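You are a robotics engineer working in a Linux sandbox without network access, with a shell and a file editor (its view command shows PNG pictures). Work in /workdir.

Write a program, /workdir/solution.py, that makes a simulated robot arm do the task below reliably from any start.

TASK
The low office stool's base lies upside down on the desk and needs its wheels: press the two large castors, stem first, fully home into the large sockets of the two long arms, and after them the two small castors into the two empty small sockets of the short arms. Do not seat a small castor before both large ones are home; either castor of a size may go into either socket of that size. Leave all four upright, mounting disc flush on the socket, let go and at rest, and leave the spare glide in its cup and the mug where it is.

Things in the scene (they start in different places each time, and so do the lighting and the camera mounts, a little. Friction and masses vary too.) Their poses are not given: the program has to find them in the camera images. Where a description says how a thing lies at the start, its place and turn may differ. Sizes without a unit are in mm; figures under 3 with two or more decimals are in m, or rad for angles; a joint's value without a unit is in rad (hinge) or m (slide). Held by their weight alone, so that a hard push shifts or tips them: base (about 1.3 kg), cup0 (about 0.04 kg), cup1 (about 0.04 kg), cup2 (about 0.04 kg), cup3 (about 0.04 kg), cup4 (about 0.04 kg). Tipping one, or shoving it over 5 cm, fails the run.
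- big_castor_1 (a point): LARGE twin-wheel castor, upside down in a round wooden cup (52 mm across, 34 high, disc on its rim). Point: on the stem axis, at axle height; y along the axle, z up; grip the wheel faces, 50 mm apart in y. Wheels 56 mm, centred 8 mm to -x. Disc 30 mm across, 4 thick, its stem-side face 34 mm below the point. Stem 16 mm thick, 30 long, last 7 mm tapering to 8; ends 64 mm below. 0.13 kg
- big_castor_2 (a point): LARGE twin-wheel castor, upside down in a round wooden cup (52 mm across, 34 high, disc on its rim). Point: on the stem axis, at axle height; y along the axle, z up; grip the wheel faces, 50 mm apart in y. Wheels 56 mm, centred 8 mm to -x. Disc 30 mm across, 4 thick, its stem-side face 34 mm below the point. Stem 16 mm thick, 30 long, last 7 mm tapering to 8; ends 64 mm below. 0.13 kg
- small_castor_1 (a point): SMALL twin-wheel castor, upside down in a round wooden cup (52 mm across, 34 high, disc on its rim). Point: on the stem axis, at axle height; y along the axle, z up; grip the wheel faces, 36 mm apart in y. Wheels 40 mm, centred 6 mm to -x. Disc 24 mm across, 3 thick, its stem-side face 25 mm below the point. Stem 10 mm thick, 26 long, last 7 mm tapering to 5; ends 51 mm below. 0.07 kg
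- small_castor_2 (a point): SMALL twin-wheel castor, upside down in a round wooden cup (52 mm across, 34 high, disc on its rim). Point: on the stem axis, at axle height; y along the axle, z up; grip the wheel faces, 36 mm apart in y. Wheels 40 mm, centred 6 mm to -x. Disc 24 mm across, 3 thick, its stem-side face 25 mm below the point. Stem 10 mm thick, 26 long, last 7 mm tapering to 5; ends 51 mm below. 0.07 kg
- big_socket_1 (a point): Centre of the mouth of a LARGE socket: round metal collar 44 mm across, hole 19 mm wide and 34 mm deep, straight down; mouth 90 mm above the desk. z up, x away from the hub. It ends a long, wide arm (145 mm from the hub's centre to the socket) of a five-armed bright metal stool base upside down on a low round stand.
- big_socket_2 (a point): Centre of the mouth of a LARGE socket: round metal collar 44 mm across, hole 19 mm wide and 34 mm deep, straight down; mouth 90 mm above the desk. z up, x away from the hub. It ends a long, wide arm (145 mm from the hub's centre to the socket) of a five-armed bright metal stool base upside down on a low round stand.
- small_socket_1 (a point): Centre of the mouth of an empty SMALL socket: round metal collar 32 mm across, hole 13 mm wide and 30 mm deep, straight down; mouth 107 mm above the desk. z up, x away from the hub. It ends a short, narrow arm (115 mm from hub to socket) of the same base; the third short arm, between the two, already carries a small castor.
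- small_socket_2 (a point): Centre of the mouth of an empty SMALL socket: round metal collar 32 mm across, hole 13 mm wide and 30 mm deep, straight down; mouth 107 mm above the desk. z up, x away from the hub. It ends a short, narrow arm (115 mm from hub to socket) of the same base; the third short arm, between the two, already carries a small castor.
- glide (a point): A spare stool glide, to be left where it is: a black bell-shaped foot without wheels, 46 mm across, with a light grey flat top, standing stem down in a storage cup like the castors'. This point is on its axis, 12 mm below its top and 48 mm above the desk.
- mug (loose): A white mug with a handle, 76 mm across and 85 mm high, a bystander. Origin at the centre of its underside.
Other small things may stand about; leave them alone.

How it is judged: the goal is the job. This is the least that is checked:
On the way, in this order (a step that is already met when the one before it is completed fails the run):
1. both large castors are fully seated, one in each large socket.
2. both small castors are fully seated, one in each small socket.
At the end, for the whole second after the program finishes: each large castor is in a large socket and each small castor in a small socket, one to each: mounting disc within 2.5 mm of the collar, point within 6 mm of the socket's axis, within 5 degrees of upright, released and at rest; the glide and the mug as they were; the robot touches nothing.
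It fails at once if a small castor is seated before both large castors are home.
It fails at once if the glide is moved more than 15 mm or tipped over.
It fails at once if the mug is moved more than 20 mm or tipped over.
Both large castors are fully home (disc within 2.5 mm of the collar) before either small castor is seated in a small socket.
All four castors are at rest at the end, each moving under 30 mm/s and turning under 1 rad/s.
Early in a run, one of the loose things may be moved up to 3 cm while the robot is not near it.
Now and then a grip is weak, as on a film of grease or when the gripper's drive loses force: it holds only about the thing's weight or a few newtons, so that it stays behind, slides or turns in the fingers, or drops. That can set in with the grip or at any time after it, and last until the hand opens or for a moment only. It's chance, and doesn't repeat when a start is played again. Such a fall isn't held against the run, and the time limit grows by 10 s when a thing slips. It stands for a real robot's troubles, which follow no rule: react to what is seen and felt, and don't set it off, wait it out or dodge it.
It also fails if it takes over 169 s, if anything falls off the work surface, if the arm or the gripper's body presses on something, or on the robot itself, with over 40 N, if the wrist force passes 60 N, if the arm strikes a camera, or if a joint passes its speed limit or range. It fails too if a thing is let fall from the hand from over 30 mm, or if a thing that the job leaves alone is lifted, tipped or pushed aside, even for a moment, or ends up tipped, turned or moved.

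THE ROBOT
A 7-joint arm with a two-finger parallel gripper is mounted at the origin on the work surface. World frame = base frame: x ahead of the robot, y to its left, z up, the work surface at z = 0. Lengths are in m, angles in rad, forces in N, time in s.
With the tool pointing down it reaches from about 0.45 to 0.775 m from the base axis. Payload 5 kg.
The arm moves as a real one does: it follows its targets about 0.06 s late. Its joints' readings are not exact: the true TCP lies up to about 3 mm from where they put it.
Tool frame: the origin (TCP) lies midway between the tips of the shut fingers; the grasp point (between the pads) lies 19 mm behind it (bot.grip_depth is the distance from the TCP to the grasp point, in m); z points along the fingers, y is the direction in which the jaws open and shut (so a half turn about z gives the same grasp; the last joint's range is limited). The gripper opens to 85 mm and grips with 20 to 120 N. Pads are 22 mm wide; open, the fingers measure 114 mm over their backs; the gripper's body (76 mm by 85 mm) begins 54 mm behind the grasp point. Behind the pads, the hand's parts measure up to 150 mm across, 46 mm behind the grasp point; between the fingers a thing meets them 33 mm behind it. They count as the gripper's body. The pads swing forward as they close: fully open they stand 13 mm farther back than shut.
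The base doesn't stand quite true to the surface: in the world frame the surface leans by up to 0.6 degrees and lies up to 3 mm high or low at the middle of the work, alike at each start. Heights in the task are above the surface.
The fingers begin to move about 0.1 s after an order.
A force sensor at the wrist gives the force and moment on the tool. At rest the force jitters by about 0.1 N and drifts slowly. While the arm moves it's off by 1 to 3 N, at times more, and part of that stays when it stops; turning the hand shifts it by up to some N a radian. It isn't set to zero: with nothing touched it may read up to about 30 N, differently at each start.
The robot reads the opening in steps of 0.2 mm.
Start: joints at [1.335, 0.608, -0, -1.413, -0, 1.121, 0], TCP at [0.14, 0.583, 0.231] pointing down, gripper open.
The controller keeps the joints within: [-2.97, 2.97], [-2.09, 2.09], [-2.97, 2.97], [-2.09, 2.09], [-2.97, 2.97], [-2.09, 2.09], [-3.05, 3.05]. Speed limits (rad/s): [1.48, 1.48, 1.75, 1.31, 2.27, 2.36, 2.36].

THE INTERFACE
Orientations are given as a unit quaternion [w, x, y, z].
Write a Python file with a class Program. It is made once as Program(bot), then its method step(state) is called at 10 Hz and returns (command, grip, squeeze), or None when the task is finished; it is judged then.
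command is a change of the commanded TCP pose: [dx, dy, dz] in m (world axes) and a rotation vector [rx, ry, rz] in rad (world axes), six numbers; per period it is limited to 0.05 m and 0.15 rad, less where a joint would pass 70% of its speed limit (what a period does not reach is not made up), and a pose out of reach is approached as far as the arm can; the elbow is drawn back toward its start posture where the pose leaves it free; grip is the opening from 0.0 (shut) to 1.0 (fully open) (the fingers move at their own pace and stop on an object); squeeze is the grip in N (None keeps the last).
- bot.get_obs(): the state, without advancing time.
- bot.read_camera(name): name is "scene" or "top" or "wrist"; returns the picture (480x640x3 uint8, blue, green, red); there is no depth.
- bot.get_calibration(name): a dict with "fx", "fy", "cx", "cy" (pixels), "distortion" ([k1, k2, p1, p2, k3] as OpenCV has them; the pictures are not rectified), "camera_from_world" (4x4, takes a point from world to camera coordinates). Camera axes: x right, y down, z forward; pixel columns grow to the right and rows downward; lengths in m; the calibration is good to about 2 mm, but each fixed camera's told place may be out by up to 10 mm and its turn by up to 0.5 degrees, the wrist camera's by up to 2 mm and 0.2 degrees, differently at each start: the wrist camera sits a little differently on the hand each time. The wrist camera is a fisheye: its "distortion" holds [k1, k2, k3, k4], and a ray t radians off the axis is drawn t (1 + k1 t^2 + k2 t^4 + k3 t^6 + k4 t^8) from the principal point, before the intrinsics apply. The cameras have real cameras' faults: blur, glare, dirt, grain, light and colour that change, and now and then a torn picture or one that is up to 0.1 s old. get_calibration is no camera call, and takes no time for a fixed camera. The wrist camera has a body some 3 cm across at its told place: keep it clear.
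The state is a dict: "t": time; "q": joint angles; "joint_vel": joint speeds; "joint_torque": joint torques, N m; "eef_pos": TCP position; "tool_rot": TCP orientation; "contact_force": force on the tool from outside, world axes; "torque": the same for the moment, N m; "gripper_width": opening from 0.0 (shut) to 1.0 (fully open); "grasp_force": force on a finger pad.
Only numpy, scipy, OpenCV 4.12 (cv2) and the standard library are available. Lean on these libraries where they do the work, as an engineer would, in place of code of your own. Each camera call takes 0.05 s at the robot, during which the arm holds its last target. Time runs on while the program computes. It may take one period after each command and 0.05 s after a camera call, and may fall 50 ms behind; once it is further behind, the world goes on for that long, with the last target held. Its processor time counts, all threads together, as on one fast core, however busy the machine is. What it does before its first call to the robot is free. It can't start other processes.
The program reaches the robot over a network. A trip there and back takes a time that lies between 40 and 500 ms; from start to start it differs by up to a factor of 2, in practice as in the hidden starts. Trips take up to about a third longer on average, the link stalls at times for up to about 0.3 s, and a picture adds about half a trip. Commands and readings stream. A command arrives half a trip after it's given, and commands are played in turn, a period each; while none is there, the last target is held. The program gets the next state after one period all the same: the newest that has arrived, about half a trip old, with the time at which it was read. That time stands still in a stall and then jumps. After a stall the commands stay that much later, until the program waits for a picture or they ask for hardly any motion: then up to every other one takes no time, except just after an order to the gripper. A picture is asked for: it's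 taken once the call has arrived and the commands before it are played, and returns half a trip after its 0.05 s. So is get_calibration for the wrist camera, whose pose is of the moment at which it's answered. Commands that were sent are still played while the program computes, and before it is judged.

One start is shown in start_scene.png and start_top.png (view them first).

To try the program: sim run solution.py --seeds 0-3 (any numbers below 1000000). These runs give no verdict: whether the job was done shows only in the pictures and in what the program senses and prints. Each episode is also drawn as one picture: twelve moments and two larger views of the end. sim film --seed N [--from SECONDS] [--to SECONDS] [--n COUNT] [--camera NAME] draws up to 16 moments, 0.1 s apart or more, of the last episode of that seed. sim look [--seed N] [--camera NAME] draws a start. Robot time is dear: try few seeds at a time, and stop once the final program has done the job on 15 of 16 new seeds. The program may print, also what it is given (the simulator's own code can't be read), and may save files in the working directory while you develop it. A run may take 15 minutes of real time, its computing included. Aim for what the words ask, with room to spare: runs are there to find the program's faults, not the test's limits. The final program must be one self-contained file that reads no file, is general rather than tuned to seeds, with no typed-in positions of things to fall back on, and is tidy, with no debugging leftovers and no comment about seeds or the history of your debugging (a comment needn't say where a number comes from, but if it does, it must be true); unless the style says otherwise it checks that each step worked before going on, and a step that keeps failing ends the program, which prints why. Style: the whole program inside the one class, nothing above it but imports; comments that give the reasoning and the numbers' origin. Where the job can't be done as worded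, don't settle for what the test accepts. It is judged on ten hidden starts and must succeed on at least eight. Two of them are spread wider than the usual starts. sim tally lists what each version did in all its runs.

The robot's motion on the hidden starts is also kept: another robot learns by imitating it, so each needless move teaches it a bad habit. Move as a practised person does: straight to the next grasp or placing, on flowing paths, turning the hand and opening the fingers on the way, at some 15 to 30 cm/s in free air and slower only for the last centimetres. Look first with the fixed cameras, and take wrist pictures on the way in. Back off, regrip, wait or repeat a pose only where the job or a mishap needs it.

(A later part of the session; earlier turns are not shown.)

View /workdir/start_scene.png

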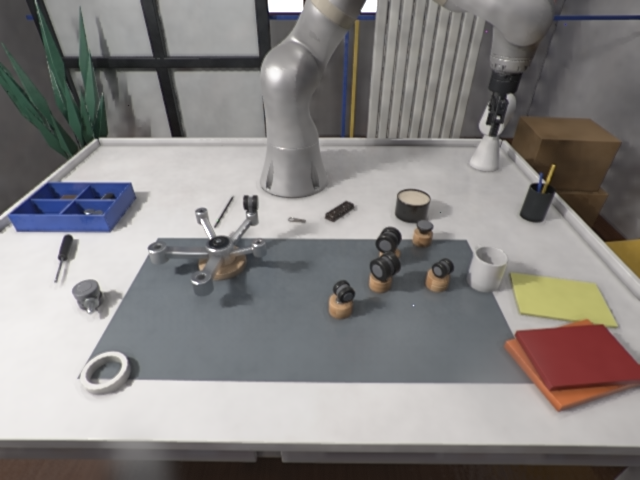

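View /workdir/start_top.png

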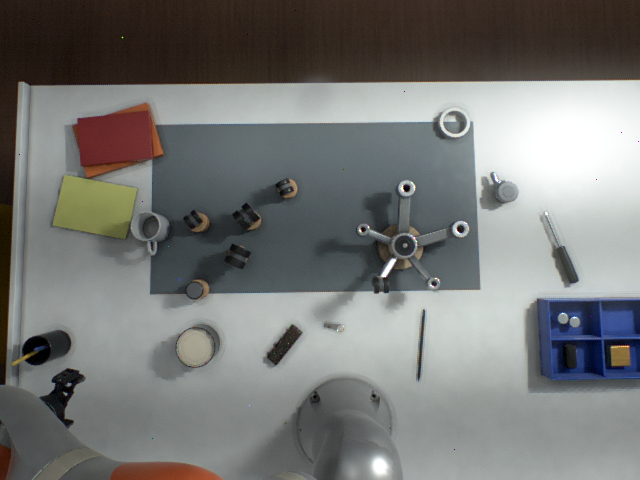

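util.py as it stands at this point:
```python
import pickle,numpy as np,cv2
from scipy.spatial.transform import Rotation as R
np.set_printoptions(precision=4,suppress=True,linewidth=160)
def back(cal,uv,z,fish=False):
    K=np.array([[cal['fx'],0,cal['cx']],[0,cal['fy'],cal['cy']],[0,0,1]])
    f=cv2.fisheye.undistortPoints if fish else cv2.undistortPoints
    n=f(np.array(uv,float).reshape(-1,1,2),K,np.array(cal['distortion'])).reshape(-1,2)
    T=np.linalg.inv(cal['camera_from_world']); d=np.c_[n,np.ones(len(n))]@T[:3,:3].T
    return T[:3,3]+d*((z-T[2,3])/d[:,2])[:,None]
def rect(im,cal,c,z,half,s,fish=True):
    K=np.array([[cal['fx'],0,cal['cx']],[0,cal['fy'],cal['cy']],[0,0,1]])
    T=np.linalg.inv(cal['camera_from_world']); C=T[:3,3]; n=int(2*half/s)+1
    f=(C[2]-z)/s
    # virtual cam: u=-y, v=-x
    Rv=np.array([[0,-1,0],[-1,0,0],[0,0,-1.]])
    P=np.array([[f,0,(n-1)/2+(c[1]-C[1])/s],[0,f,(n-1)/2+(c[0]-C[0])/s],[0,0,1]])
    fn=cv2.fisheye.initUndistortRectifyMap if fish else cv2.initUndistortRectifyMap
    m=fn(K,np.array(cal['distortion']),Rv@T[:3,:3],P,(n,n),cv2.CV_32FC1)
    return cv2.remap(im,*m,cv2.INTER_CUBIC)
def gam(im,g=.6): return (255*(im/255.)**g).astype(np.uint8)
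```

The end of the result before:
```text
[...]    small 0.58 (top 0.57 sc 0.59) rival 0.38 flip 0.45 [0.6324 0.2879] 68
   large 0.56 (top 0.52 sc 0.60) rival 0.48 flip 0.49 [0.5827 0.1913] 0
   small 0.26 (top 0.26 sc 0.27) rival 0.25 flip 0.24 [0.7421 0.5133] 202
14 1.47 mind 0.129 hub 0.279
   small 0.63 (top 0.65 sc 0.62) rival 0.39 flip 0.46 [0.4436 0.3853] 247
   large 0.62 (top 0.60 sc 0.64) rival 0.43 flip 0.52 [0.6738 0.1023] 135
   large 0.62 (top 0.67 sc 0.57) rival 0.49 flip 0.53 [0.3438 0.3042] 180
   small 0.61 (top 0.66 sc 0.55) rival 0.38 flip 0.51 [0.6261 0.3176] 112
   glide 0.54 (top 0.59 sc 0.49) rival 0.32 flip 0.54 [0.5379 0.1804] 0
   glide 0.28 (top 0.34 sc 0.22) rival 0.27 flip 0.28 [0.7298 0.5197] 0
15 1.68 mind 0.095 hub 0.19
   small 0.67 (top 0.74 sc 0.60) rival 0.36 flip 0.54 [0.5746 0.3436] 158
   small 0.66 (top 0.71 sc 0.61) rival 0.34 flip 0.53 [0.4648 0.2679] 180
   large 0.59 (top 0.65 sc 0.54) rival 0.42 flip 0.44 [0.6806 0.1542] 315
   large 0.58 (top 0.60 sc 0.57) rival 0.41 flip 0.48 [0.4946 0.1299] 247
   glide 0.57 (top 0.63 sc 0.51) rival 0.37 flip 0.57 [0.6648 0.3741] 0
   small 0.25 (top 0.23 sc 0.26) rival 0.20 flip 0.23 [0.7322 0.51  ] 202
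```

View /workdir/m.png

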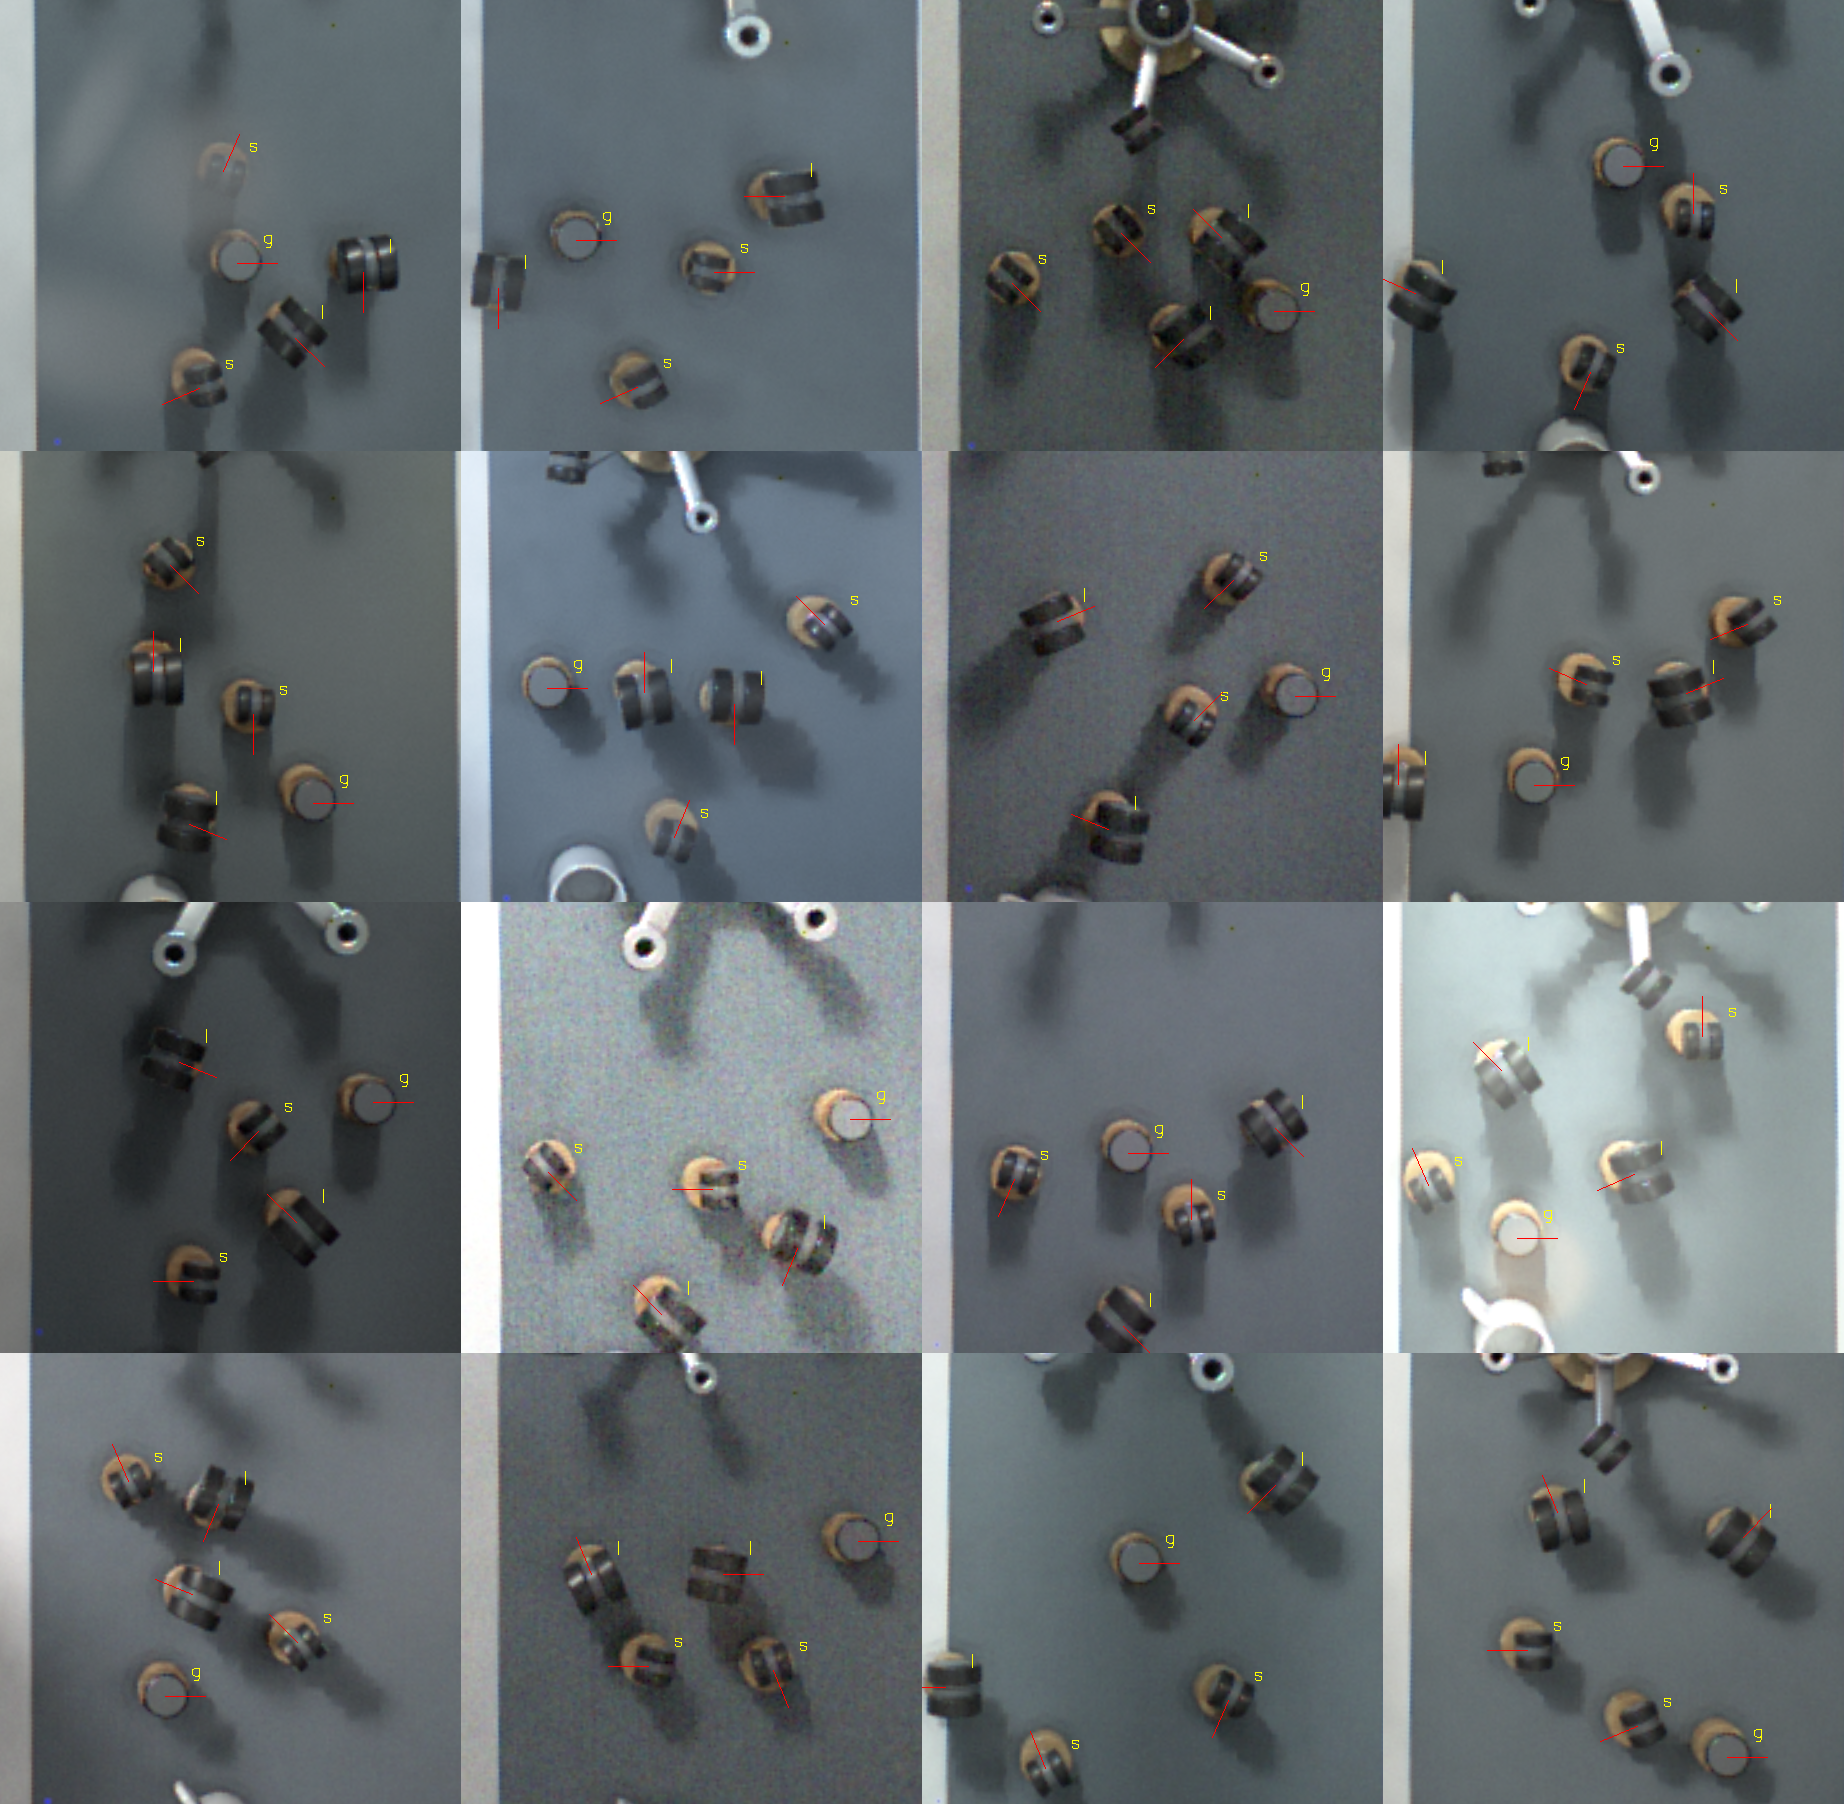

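```bash
cd /workdir; cat > v1.py <<'E'
from types import SimpleNamespace as NS
import itertools, pickle, time
import cv2
import numpy as np
from scipy.spatial.transform import Rotation
E
sed -n '5,$p' per.py >> v1.py; cat >> v1.py <<'E'

class Program(Per):
    def __init__(self, bot):
        self.bot=bot; self.script=None; self.opening=.085; self.log=[]; self.pics=[]; self.tag=''
        cv2.setNumThreads(1)
    def step(self, st):
        self.state=st
        if self.script is None: self.script=self.run()
        c=next(self.script,None)
        self.log.append((dict(st),self.pose.copy(),self.tag))
        if c is None:
            pickle.dump((self.log,self.pics),open('data/run_%d.pkl'%time.time_ns(),'wb')); return None
        return c,self.opening/.085,50
    def frame(self,pose):
        return Rotation.from_euler('ZYX',[pose[3],pose[4],np.pi])
    def tool(self,st):
        T=np.eye(4);T[:3,:3]=Rotation.from_quat(st['tool_rot'],scalar_first=True).as_matrix();T[:3,3]=st['eef_pos'];return T
    def command(self,pose):
        c=np.r_[pose[:3]-self.pose[:3],(self.frame(pose)*self.frame(self.pose).inv()).as_rotvec()]; self.pose=np.array(pose,float); return c
    def hold(self,n):
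        for _ in range(n): yield np.zeros(6)
    def path(self,legs):
        pts,ts=[self.pose[None]],[[0]]
        for pose,v in legs:
            p=np.linspace(pts[-1][-1],pose,21)
            L2=p[:,0]**2+p[:,1]**2+(p[:,2]-.06)**2
            q4=np.arccos(np.clip((L2-.3364)/.336,-1,.95)); az=np.arctan2(p[:,1],p[:,0])
            dt=np.max([np.linalg.norm(np.diff(p[:,:3],axis=0),axis=1)/v,abs(np.diff(q4))/.75,abs(np.diff(p[:,3]))/1.3,abs(np.diff(p[:,3]-az))/1.3],axis=0)+1e-6
            pts.append(p[1:]); ts.append(dt)
        pts=np.vstack(pts); t=np.cumsum(np.concatenate(ts)); n=int(np.ceil(t[-1]*10))
        tt=np.arange(-3,n+5)*t[-1]/n
        return np.array([np.convolve(np.interp(tt,t,c),np.array([1,2,3,2,1])/9,'valid') for c in pts.T]).T
    def move(self,*legs):
        for p in self.path(legs): yield self.command(p)
    def look(self,tag):
        im=self.bot.read_camera('wrist'); st=self.bot.get_obs(); T=self.tool(st)@self.mount
        self.pics.append((tag,im,dict(self.cal,camera_from_world=np.linalg.inv(T)),st))
        return self.make_view(im,self.cal,T,True)
    def fit(self,view,kind,xy,reach,step,yaws,cup=True):
        m=self.score_maps(view,kind,xy,reach,step,yaws,cup); b=m.max(axis=(1,2)); i=b.argmax()
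        s,at=self.peak(m[i]); y=yaws[i]
        if 0<i<len(b)-1: y+=.5*(b[i-1]-b[i+1])/(b[i-1]-2*b[i]+b[i+1])*(yaws[1]-yaws[0])
        return s,xy+at*step,y
    def run(self):
        st=self.state; T=self.tool(st); self.pose=np.r_[T[:3,3],np.arctan2(T[1,0],T[0,0]),0]
        self.cal=self.bot.get_calibration('wrist'); self.mount=np.linalg.inv(self.cal['camera_from_world']@T)
        V=[];B=[]
        for c in ('top','scene'):
            cal=self.bot.get_calibration(c)
            v=self.make_view(self.bot.read_camera(c),cal,np.linalg.inv(cal['camera_from_world']),False)
            B.append(max(self.find_base(v,np.array([.56,0]),np.array([.2,.4]),np.radians(np.arange(0,360,1.5))),key=lambda x:x[0])); V.append(v)
        V[1].eye[:2]+=B[0][1]-B[1][1]
        _,hub,byaw=B[0]
        items=self.find_items(V,hub,byaw)[:5]
        for kind in (self.BIG,self.SMALL):
            for it,side in zip([i for i in items if i.kind is kind],(1,-1)):
                yaw=(it.yaw+2.1)%np.pi-2.1
                self.opening=kind.width+.016; self.tag='go'
                yield from self.move((np.r_[self.pose[:2],max(.2,self.pose[2]),self.pose[3:]],.2),(np.r_[it.xy,.18,yaw,0],.27),(np.r_[it.xy,kind.rest+.06,yaw,0],.27))
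                yield from self.hold(1)
                v=self.look('castor'); t0=time.process_time()
                s,xy,y=self.fit(v,kind,it.xy,.045,.002,np.arange(24)*np.pi/12)
                s2,xy2,y2=self.fit(v,kind,xy,.005,.001,y+np.radians([-10,-5,0,5,10]))
                print(kind.name,'t',self.state['t'],'top',it.xy,it.yaw,'->',round(s,2),round(s2,2),xy2,y2,time.process_time()-t0)
                yaw=yaw+(y2-yaw+np.pi/2)%np.pi-np.pi/2
                up=.007 if kind is self.BIG else .004
                g=np.r_[xy2-.7*kind.trail*np.array([np.cos(y2),np.sin(y2)]),kind.rest+up-.0187-.013*(kind.width/.085)**2,yaw,0]
                self.tag='down'
                yield from self.move((g+[0,0,.05,0,0],.15),(g,.12))
                self.opening=0; self.tag='close'; yield from self.hold(10)
                rel=self.frame(g).inv().apply(np.r_[xy2,kind.rest]-g[:3]); dy=y2-yaw
                print(' width',self.state['gripper_width']*85,'rel',rel,np.cos(dy))
                self.look('grasp')
                a=byaw+side*kind.turn*2*np.pi/5; sock=hub+kind.arm*np.array([np.cos(a),np.sin(a)])
                yaw=np.clip(yaw,-2.2,-.7); self.tag='carry'
                tipz=rel[2]+kind.drop+kind.length
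                yield from self.move((np.r_[g[:2],.165+tipz,g[3:]],.2),(np.r_[sock-.055*np.array([np.cos(yaw),np.sin(yaw)]),.165+tipz,yaw,0],.27))
                yield from self.hold(2)
                v=self.look('socket'); t0=time.process_time()
                s,hub,byaw=max(self.find_base(v,hub,np.array([.045,.045]),byaw+np.radians(np.arange(-8,8.1,1))),key=lambda x:x[0])
                a=byaw+side*kind.turn*2*np.pi/5; sock=hub+kind.arm*np.array([np.cos(a),np.sin(a)])
                s2,at=self.peak(self.ring_map(v,np.r_[sock,kind.mouth],.008,.001,self.collar(kind))); sock=sock+at*.001
                print(' base',s,hub,byaw,'ring',s2,at,time.process_time()-t0)
                pt=self.pose[:3]+self.frame(self.pose).apply(rel); res=[]
                for dz in np.arange(-.006,.0061,.002):
                    k=NS(**{**vars(kind),'rest':pt[2]+dz})
                    ray=pt+(pt-v.eye)*dz/(pt-v.eye)[2]
                    s,xy,_=self.fit(v,k,ray[:2],.006,.001,[yaw+round(dy/np.pi)*np.pi],False)
                    res.append((s,np.r_[xy,k.rest])); print('   dz',round(dz,3),round(s,3),(self.frame(self.pose).inv().apply(res[-1][1]-self.pose[:3])-rel)*1000)
                pt=max(res,key=lambda r:r[0])[1]
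                top=np.r_[self.pose[:2]+sock-pt[:2],kind.mouth+tipz,yaw,0]
                self.tag='over'
                yield from self.move((top+[0,0,.03,0,0],.15),(top+[0,0,.006,0,0],.1))
                yield from self.hold(3); self.tag='insert'
                f0=self.state['contact_force'].copy()
                for i in range(60):
                    f=self.state['contact_force']-f0
                    if f[2]>7 or np.hypot(*f[:2])>7 or self.pose[2]<top[2]-kind.length-.005: break
                    yield self.command(self.pose-[0,0,.001,0,0])
                yield from self.hold(3); print(' depth',(top[2]-self.pose[2])*1000,self.state['contact_force']-f0)
                self.look('seated')
                self.opening=kind.width+.016; self.tag='open'; yield from self.hold(6)
                self.look('released')
        yield from self.move((self.pose+[0,0,.08,0,0],.2))
E
sim run v1.py --seeds 3-3; mv data/run_*.pkl data/r3.pkl; python3 -c "
from util import *
log,pics=pickle.load(open('data/r3.pkl','rb'))
ims=[gam(cv2.resize(p[1][130:380,190:440],None,fx=1.5,fy=1.5,interpolation=cv2.INTER_CUBIC)) for p in pics]
cv2.imwrite('m.png',np.vstack([np.hstack(ims[i*5:i*5+5]) for i in range(4)]))
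last='';n=0
for st,p,tag in log:
    if tag=='insert' and last!=tag: f0=st['contact_force'];t0=st['torque'];n+=1
    if tag in('insert','open') and n in (1,3): print(tag,round(st['t'],2),round(p[2]*1000,1),((st['eef_pos']-p[:3])*1000).round(2),(st['contact_force']-f0).round(1),(st['torque']-t0).round(3),round(st['gripper_width']*85,1))
    if tag=='close' and n==0: print(tag,round(st['t'],2),st['contact_force'],st['gripper_width']*85,st['grasp_force'])
    last=tag
"
```

View /workdir/m.png

```text
seed 3: ran (62.26 s, 1.96 s of it while the program computed)
  peaks (forces smoothed over 0.04 s; joint_speed as a share of its limit): {'wrist_N': 50.92, 'joint_speed': 0.55}
  printed:
    large t 4.6583 top [0.64668854 0.28239476] 0.7853981633974483 -> 0.56 0.51 [0.64653255 0.29050232] 0.7745321865700254 0.055997910000000095
     width 49.67622950819673 rel [ 5.60000000e-03 -2.43796078e-17 -1.61982699e-02] 1.0
     base 0.4793543815612793 [ 0.57837696 -0.09622411] 3.787364476827695 ring 0.7671306133270264 [-0.49050161 -1.52902895] 0.01599556000000013
       dz -0.006 0.537 [-4.05066976 -2.32358457  6.        ]
       dz -0.004 0.49 [-2.8111086  -2.30897129  4.        ]
       dz -0.002 0.423 [-1.3132428  -2.89056596  2.        ]
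       dz 0.0 0.359 [ 3.92736328e-01 -3.24234641e+00 -1.04083409e-14]
       dz 0.002 0.31 [ 4.92172949 -3.26742508 -2.        ]
       dz 0.004 0.282 [ 6.85714105 -3.51389299 -4.        ]
       dz 0.006 0.263 [ 8.80486732 -0.09897564 -6.        ]
     depth 34.00000000000003 [2.11624458 0.3078397  9.9817762 ]
    large t 19.9333 top [0.35229796 0.26371812] 3.5342917352885173 -> 0.72 0.66 [0.35055921 0.27001984] 3.64987543696538 0.055974610000000036
     width 49.367681498829036 rel [-5.60000000e-03  8.85348695e-18 -1.61982699e-02] -1.0
     base 0.4841725826263428 [ 0.57875644 -0.09359765] 3.735004599267865 ring 0.8397641777992249 [-2.24300297 -1.15919688] 0.0159987399999999
       dz -0.006 0.598 [-3.51171231 -1.92312993  6.        ]
       dz -0.004 0.584 [-2.39374404 -1.60317962  4.        ]
       dz -0.002 0.54 [-1.25081716 -1.54299049  2.        ]
       dz 0.0 0.493 [ 3.56814285e-01 -2.60253493e+00 -1.04083409e-14]
       dz 0.002 0.45 [ 1.80749579 -2.87553595 -2.        ]
       dz 0.004 0.413 [ 5.05601681 -2.76930909 -4.        ]
       dz 0.006 0.362 [ 6.65290418 -3.21446319 -6.        ]
     depth 34.00000000000003 [ 1.23500081  6.53209153 14.92509823]
    small t 33.925 top [0.6308358  0.18376848] 4.71238898038469 -> 0.6 0.58 [0.62924061 0.19118941] 4.866626264405076 0.04793585
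     width 35.483021077283375 rel [ 4.20000000e-03 -1.01230311e-17 -1.70319031e-02] 1.0
     base 0.1756054162979126 [ 0.57369224 -0.09844261] 3.7699111843077517 ring 0.7605492472648621 [-2.36996359 -1.32036743] 0.011996930000000017
       dz -0.006 0.44 [-1.8998519   0.31178984  6.        ]
       dz -0.004 0.469 [-0.09914442  0.7847383   4.        ]
       dz -0.002 0.512 [3.36985761 1.21667033 2.        ]
       dz 0.0 0.549 [4.64704451e+00 1.42837925e+00 6.93889390e-15]
       dz 0.002 0.549 [ 5.85896829  1.55661928 -2.        ]
       dz 0.004 0.531 [ 6.98590294  1.56891879 -4.        ]
       dz 0.006 0.526 [ 8.12778221  1.36992284 -6.        ]
     depth 30.00000000000003 [-2.50524453 -4.19937242 23.55165079]
    small t 48.6333 top [0.52706889 0.34269947] 1.9634954084936207 -> 0.71 0.65 [0.52389621 0.34952421] 2.0614322083099976 0.04799783000000013
     width 35.328747072599526 rel [-4.20000000e-03  1.96979142e-18 -1.70319031e-02] -1.0
     base 0.27529661655426024 [ 0.57621354 -0.09568067] 3.735004599267865 ring 0.8490928411483765 [ 0.19720808 -0.75711748] 0.015998580000000207
       dz -0.006 0.456 [-2.64336507 -0.26796834  6.        ]
       dz -0.004 0.458 [-1.37461298  0.27660678  4.        ]
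       dz -0.002 0.451 [0.04834413 0.554664   2.        ]
       dz 0.0 0.445 [1.44000668e+00 8.98557411e-01 6.93889390e-15]
       dz 0.002 0.425 [ 2.90667533  1.15435425 -2.        ]
       dz 0.004 0.404 [ 4.36033582  1.18918934 -4.        ]
       dz 0.006 0.399 [ 7.42927158  1.18892271 -6.        ]
     depth 30.00000000000003 [-13.82856525   6.49141666  48.82507719]
seed 3 drawn, picture: /workdir/pics/film_18_3.png
1 run
close 5.88 [ 3.9632  0.294  -1.2332] 66.02927400468384 0.0
close 5.97 [ 4.4614 -0.0639 -0.5878] 66.02927400468384 0.0
close 6.08 [ 4.2403 -0.1742  0.042 ] 61.40105386416862 0.0
close 6.17 [5.9607 0.6092 4.5961] 49.67622950819673 50.58052500971826
close 6.28 [ 3.8105 -0.3     5.389 ] 49.67622950819673 50.63312957296148
close 6.38 [ 3.6994 -0.0863  5.4204] 49.67622950819673 50.634579091274645
close 6.47 [ 3.5696 -0.2033  5.5208] 49.67622950819673 50.63419443264138
close 6.58 [3.7681 0.0227 5.5158] 49.67622950819673 50.63412121759029
close 6.67 [ 3.675  -0.1284  5.642 ] 49.67622950819673 50.634789321629796
close 6.78 [3.6115 0.0963 5.7537] 49.67622950819673 50.63457884156378
insert 11.47 142.8 [-0.03  0.01  0.93] [0. 0. 0.] [0. 0. 0.] 49.7
insert 11.57 141.8 [-0.01 -0.02  1.85] [-0.2  0.   0.5] [-0.011  0.004 -0.01 ] 49.7
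insert 11.68 140.8 [-0.01  0.    1.92] [-0.1 -0.3  0.2] [-0.013 -0.003 -0.012] 49.7
insert 11.78 139.8 [-0.03  0.01  1.9 ] [-0.  -0.2  0.1] [-0.014  0.008 -0.007] 49.7
insert 11.88 138.8 [-0.03  0.    1.89] [ 0.2 -0.1  0.1] [-0.01  -0.007 -0.014] 49.7
insert 11.97 137.8 [-0.04 -0.01  1.9 ] [ 0.3  0.1 -0.1] [-0.02  -0.003 -0.009] 49.7
insert 12.07 136.8 [-0.03 -0.01  1.9 ] [ 0.2 -0.4 -0. ] [-0.016  0.002  0.002] 49.7
insert 12.18 135.8 [-0.03 -0.    1.9 ] [0.5 0.1 0.5] [-0.005 -0.     0.   ] 49.7
insert 12.28 134.8 [-0.03  0.03  1.89] [ 0.3 -0.   0.5] [-0.008 -0.009 -0.007] 49.7
insert 12.38 133.8 [-0.04  0.    1.89] [-0.  -0.1  0.4] [-0.014 -0.006 -0.01 ] 49.7
insert 12.47 132.8 [-0.02 -0.    1.9 ] [-0.1 -0.3  0.3] [-0.004 -0.002  0.011] 49.7
insert 12.57 131.8 [-0.02  0.03  1.9 ] [0.3 0.9 0.8] [ 0.157 -0.002  0.008] 49.7
insert 12.68 130.8 [0.   0.09 1.94] [0.3 0.9 1. ] [ 0.221  0.007 -0.011] 49.7
insert 12.78 129.8 [-0.01  0.08  1.94] [-0.   0.8  1.2] [ 0.219  0.038 -0.007] 49.7
insert 12.88 128.8 [-0.02  0.1   1.94] [-0.5  1.   1.4] [ 0.223  0.099 -0.002] 49.7
insert 12.97 127.8 [-0.04  0.09  1.94] [-0.2  1.   1.2] [ 0.224  0.16  -0.005] 49.7
insert 13.07 126.8 [-0.06  0.08  1.94] [-0.9  0.7  1.4] [0.212 0.214 0.001] 49.7
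insert 13.18 125.8 [-0.08  0.08  1.91] [-0.6  0.9  0.5] [ 0.215  0.233 -0.016] 49.7
insert 13.28 124.8 [-0.1   0.1   1.87] [-1.   0.2  0.5] [ 0.217  0.217 -0.007] 49.7
insert 13.38 123.8 [-0.1   0.1   1.88] [-0.2  0.7  0.8] [0.211 0.205 0.003] 49.7
insert 13.47 122.8 [-0.1   0.09  1.89] [-0.5  0.7  0.6] [ 0.21   0.212 -0.012] 49.7
insert 13.57 121.8 [-0.09  0.09  1.89] [-0.7  1.1  0.1] [0.208 0.194 0.006] 49.7
insert 13.68 120.8 [-0.1   0.1   1.88] [-0.4  0.9  0.5] [ 0.216  0.203 -0.001] 49.7
insert 13.78 119.8 [-0.09  0.08  1.88] [-0.8  0.6  1.1] [ 0.213  0.199 -0.017] 49.7
insert 13.88 118.8 [-0.09  0.09  1.89] [-0.7  0.6  0.6] [ 0.21   0.199 -0.013] 49.7
insert 13.97 117.8 [-0.1   0.08  1.88] [-0.9  1.1  0.6] [ 0.206  0.204 -0.004] 49.7
insert 14.07 116.8 [-0.1   0.08  1.92] [-1.2  1.1  0.8] [ 0.209  0.209 -0.005] 49.7
insert 14.18 115.8 [-0.09  0.1   1.98] [-0.6  1.   0.7] [ 0.236  0.22  -0.005] 49.7
insert 14.28 114.8 [-0.11  0.09  1.95] [-0.8  1.2  0.5] [ 0.235  0.222 -0.009] 49.7
insert 14.38 113.8 [-0.09  0.13  1.98] [-0.6  1.1  0.7] [0.243 0.234 0.002] 49.7
insert 14.47 112.8 [-0.1   0.1   1.96] [-0.6  0.7  0.6] [ 0.219  0.218 -0.014] 49.7
insert 14.57 111.8 [-0.1   0.1   1.95] [-1.1  0.9  0.6] [ 0.224  0.222 -0.004] 49.7
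insert 14.68 110.8 [-0.1   0.1   1.97] [-1.2  0.8  0.4] [ 0.246  0.234 -0.014] 49.7
insert 14.78 109.8 [-0.1   0.11  1.96] [-0.9  0.9  0.6] [ 0.216  0.202 -0.003] 49.7
insert 14.88 108.8 [-0.1   0.08  1.96] [-0.9  0.8  0.7] [ 0.235  0.214 -0.005] 49.7
insert 14.97 107.8 [-0.09  0.1   1.97] [-1.1  1.   0.6] [ 0.234  0.231 -0.009] 49.7
insert 15.07 106.8 [-0.1   0.08  1.97] [-1.   0.2  0.6] [ 0.206  0.215 -0.016] 49.7
insert 15.18 105.8 [-0.1   0.1   1.96] [-0.5  0.7  1. ] [ 0.231  0.223 -0.008] 49.7
insert 15.28 104.8 [-0.1   0.11  1.96] [-1.   0.8  0.9] [ 0.223  0.223 -0.011] 49.7
insert 15.38 103.8 [-0.1   0.09  1.96] [-0.4  1.   0.9] [ 0.246  0.238 -0.006] 49.7
insert 15.47 103.8 [0.08 0.07 1.19] [0.4 0.6 7.8] [ 0.248  0.042 -0.036] 49.7
insert 15.57 103.8 [0.4  0.03 0.57] [ 2.7 -0.1  9.5] [ 0.122 -0.451 -0.002] 49.7
insert 15.68 103.8 [0.46 0.01 0.52] [ 2.1  0.2 10.1] [ 0.12  -0.341 -0.011] 49.7
open 15.78 103.8 [ 0.44 -0.01  0.53] [ 2.1  0.3 10. ] [ 0.123 -0.344 -0.016] 49.7
open 16.01 103.8 [ 0.44 -0.01  0.53] [ 2.3  0.  10. ] [ 0.052 -0.333  0.006] 49.7
open 16.11 103.8 [ 0.17 -0.01  0.24] [-0.2 -0.2  0.9] [-0.008  0.017 -0.011] 55.5
open 16.21 103.8 [0.01 0.   0.02] [ 0.3 -0.4  1.5] [ 0.004 -0.001  0.003] 65.9
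open 16.31 103.8 [0.01 0.01 0.01] [ 0.3 -0.2  1.5] [-0.017  0.007 -0.008] 66.0
open 16.41 103.8 [0.01 0.   0.  ] [ 0.2 -0.4  1.6] [-0.017 -0.007 -0.006] 66.0
insert 40.58 146.0 [-0.03  0.    0.95] [0. 0. 0.] [0. 0. 0.] 35.5
insert 40.67 145.0 [0.   0.01 1.91] [ 0.  -0.   0.5] [-0.007 -0.011 -0.014] 35.5
insert 40.77 144.0 [-0.02  0.    2.01] [-0.4  0.2  0.3] [-0.004 -0.004 -0.02 ] 35.5
insert 40.88 143.0 [-0.02  0.01  2.  ] [-0.   0.4  0.5] [-0.008 -0.008 -0.028] 35.5
insert 40.98 142.0 [-0.03 -0.    2.  ] [0.4 0.3 0.3] [ 0.015 -0.022 -0.003] 35.5
insert 41.08 141.0 [-0.02  0.02  2.  ] [-0.3  0.4  0.3] [ 0.008 -0.013 -0.009] 35.5
insert 41.17 140.0 [-0.03 -0.    2.  ] [ 0.2  0.  -0. ] [ 0.024 -0.009 -0.019] 35.5
insert 41.27 139.0 [-0.02  0.01  2.01] [0.2 0.1 0.2] [ 0.001 -0.018 -0.007] 35.5
insert 41.38 138.0 [-0.02  0.01  2.01] [ 0.6  0.3 -0.1] [ 0.003 -0.013 -0.015] 35.5
insert 41.48 137.0 [-0.02  0.01  2.01] [ 0.3  0.  -0.1] [ 0.008 -0.015 -0.014] 35.5
insert 41.58 136.0 [-0.03 -0.    2.  ] [0.6 0.7 0.2] [-0.005 -0.017 -0.012] 35.5
insert 41.67 135.0 [-0.01  0.    2.01] [0.  0.1 0. ] [-0.061 -0.017 -0.021] 35.5
insert 41.77 134.0 [ 0.01 -0.06  2.04] [ 0.1 -1.1  0.7] [-0.287 -0.014 -0.032] 35.5
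insert 41.88 133.0 [ 0.03 -0.18  2.09] [-0.1 -2.5  2.1] [-0.603  0.026 -0.022] 35.5
insert 41.98 132.0 [ 0.04 -0.32  2.14] [-0.2 -3.6  3.3] [-0.956  0.099 -0.035] 35.5
insert 42.08 131.0 [ 0.06 -0.44  2.17] [ 0.2 -4.6  3.6] [-1.119  0.006 -0.016] 35.5
insert 42.17 130.0 [ 0.1  -0.46  2.2 ] [ 0.5 -4.7  3.4] [-1.155 -0.07  -0.007] 35.5
insert 42.27 129.0 [ 0.13 -0.47  2.22] [ 0.2 -4.5  1.4] [-1.107 -0.125 -0.008] 35.5
insert 42.38 128.0 [ 0.06 -0.37  2.11] [ 0.4 -3.3  1.2] [-0.95  -0.103 -0.018] 35.5
insert 42.48 127.0 [ 0.06 -0.36  2.12] [ 0.5 -3.5  0.9] [-0.932 -0.121 -0.012] 35.5
insert 42.58 126.0 [ 0.07 -0.36  2.11] [ 0.6 -3.2  1. ] [-0.936 -0.125 -0.019] 35.5
insert 42.67 125.0 [ 0.07 -0.36  2.11] [ 0.5 -3.2  1.5] [-0.906 -0.124 -0.022] 35.5
insert 42.77 124.0 [ 0.07 -0.36  2.11] [ 0.8 -3.3  1.1] [-0.901 -0.138 -0.013] 35.5
insert 42.88 123.0 [ 0.07 -0.36  2.11] [ 0.8 -3.5  0.7] [-0.907 -0.119 -0.025] 35.5
insert 42.98 122.0 [ 0.07 -0.36  2.13] [ 0.6 -3.3  0.9] [-0.892 -0.134 -0.014] 35.5
insert 43.08 121.0 [ 0.07 -0.35  2.12] [ 0.4 -3.2  0.8] [-0.891 -0.135 -0.012] 35.5
insert 43.17 120.0 [ 0.07 -0.36  2.1 ] [ 0.7 -3.4  1.5] [-0.891 -0.141 -0.028] 35.5
insert 43.27 119.0 [ 0.07 -0.33  2.11] [ 0.9 -3.3  2. ] [-0.885 -0.121 -0.02 ] 35.5
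insert 43.38 118.0 [ 0.07 -0.36  2.11] [ 0.3 -3.6  1.2] [-0.888 -0.126 -0.002] 35.5
insert 43.48 117.0 [ 0.06 -0.35  2.11] [ 0.5 -3.4  1.4] [-0.884 -0.13  -0.02 ] 35.5
insert 43.58 116.0 [ 0.08 -0.36  2.12] [ 0.8 -3.4  1.4] [-0.868 -0.13  -0.014] 35.5
insert 43.67 115.0 [ 0.07 -0.36  2.12] [ 0.6 -3.6  0.8] [-0.878 -0.126 -0.007] 35.5
insert 43.77 114.0 [ 0.07 -0.35  2.11] [ 0.3 -3.5  1. ] [-0.871 -0.128 -0.017] 35.5
insert 43.88 113.0 [ 0.07 -0.36  2.11] [ 0.4 -3.3  0.8] [-0.868 -0.135 -0.02 ] 35.5
insert 43.98 112.0 [ 0.07 -0.35  2.1 ] [ 0.5 -3.7  1.3] [-0.87  -0.135 -0.009] 35.5
insert 44.08 111.0 [ 0.07 -0.35  2.11] [ 0.3 -3.6  1.2] [-0.873 -0.129 -0.02 ] 35.5
insert 44.17 111.0 [ 0.11 -0.4   1.26] [-2. -3. 15.] [-0.793  0.479 -0.025] 35.5
insert 44.27 111.0 [ 0.46 -0.63  0.95] [-2.  -4.8 24.1] [-1.183  0.545  0.005] 35.5
insert 44.38 111.0 [ 0.49 -0.68  0.93] [-2.4 -4.3 23.6] [-1.041  0.618  0.021] 35.5
open 44.48 111.0 [ 0.48 -0.69  0.93] [-2.5 -4.2 23.6] [-1.059  0.636  0.013] 35.5
open 44.71 111.0 [ 0.5  -0.69  0.95] [-2.2 -4.6 23.5] [-1.107  0.619  0.033] 35.5
open 44.81 111.0 [ 0.26 -0.31  0.47] [0.8 0.7 0.5] [ 0.025 -0.006 -0.018] 41.3
open 44.91 111.0 [ 0.01 -0.01  0.03] [-0.1  0.3  0.9] [-0.001  0.002 -0.013] 51.8
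open 45.01 111.0 [ 0.01 -0.02  0.01] [-0.   0.3  1. ] [ 0.005 -0.005 -0.022] 52.0
open 45.11 111.0 [ 0.01 -0.01 -0.  ] [0.1 0.3 0.9] [-0.009 -0.011 -0.03 ] 52.0
```

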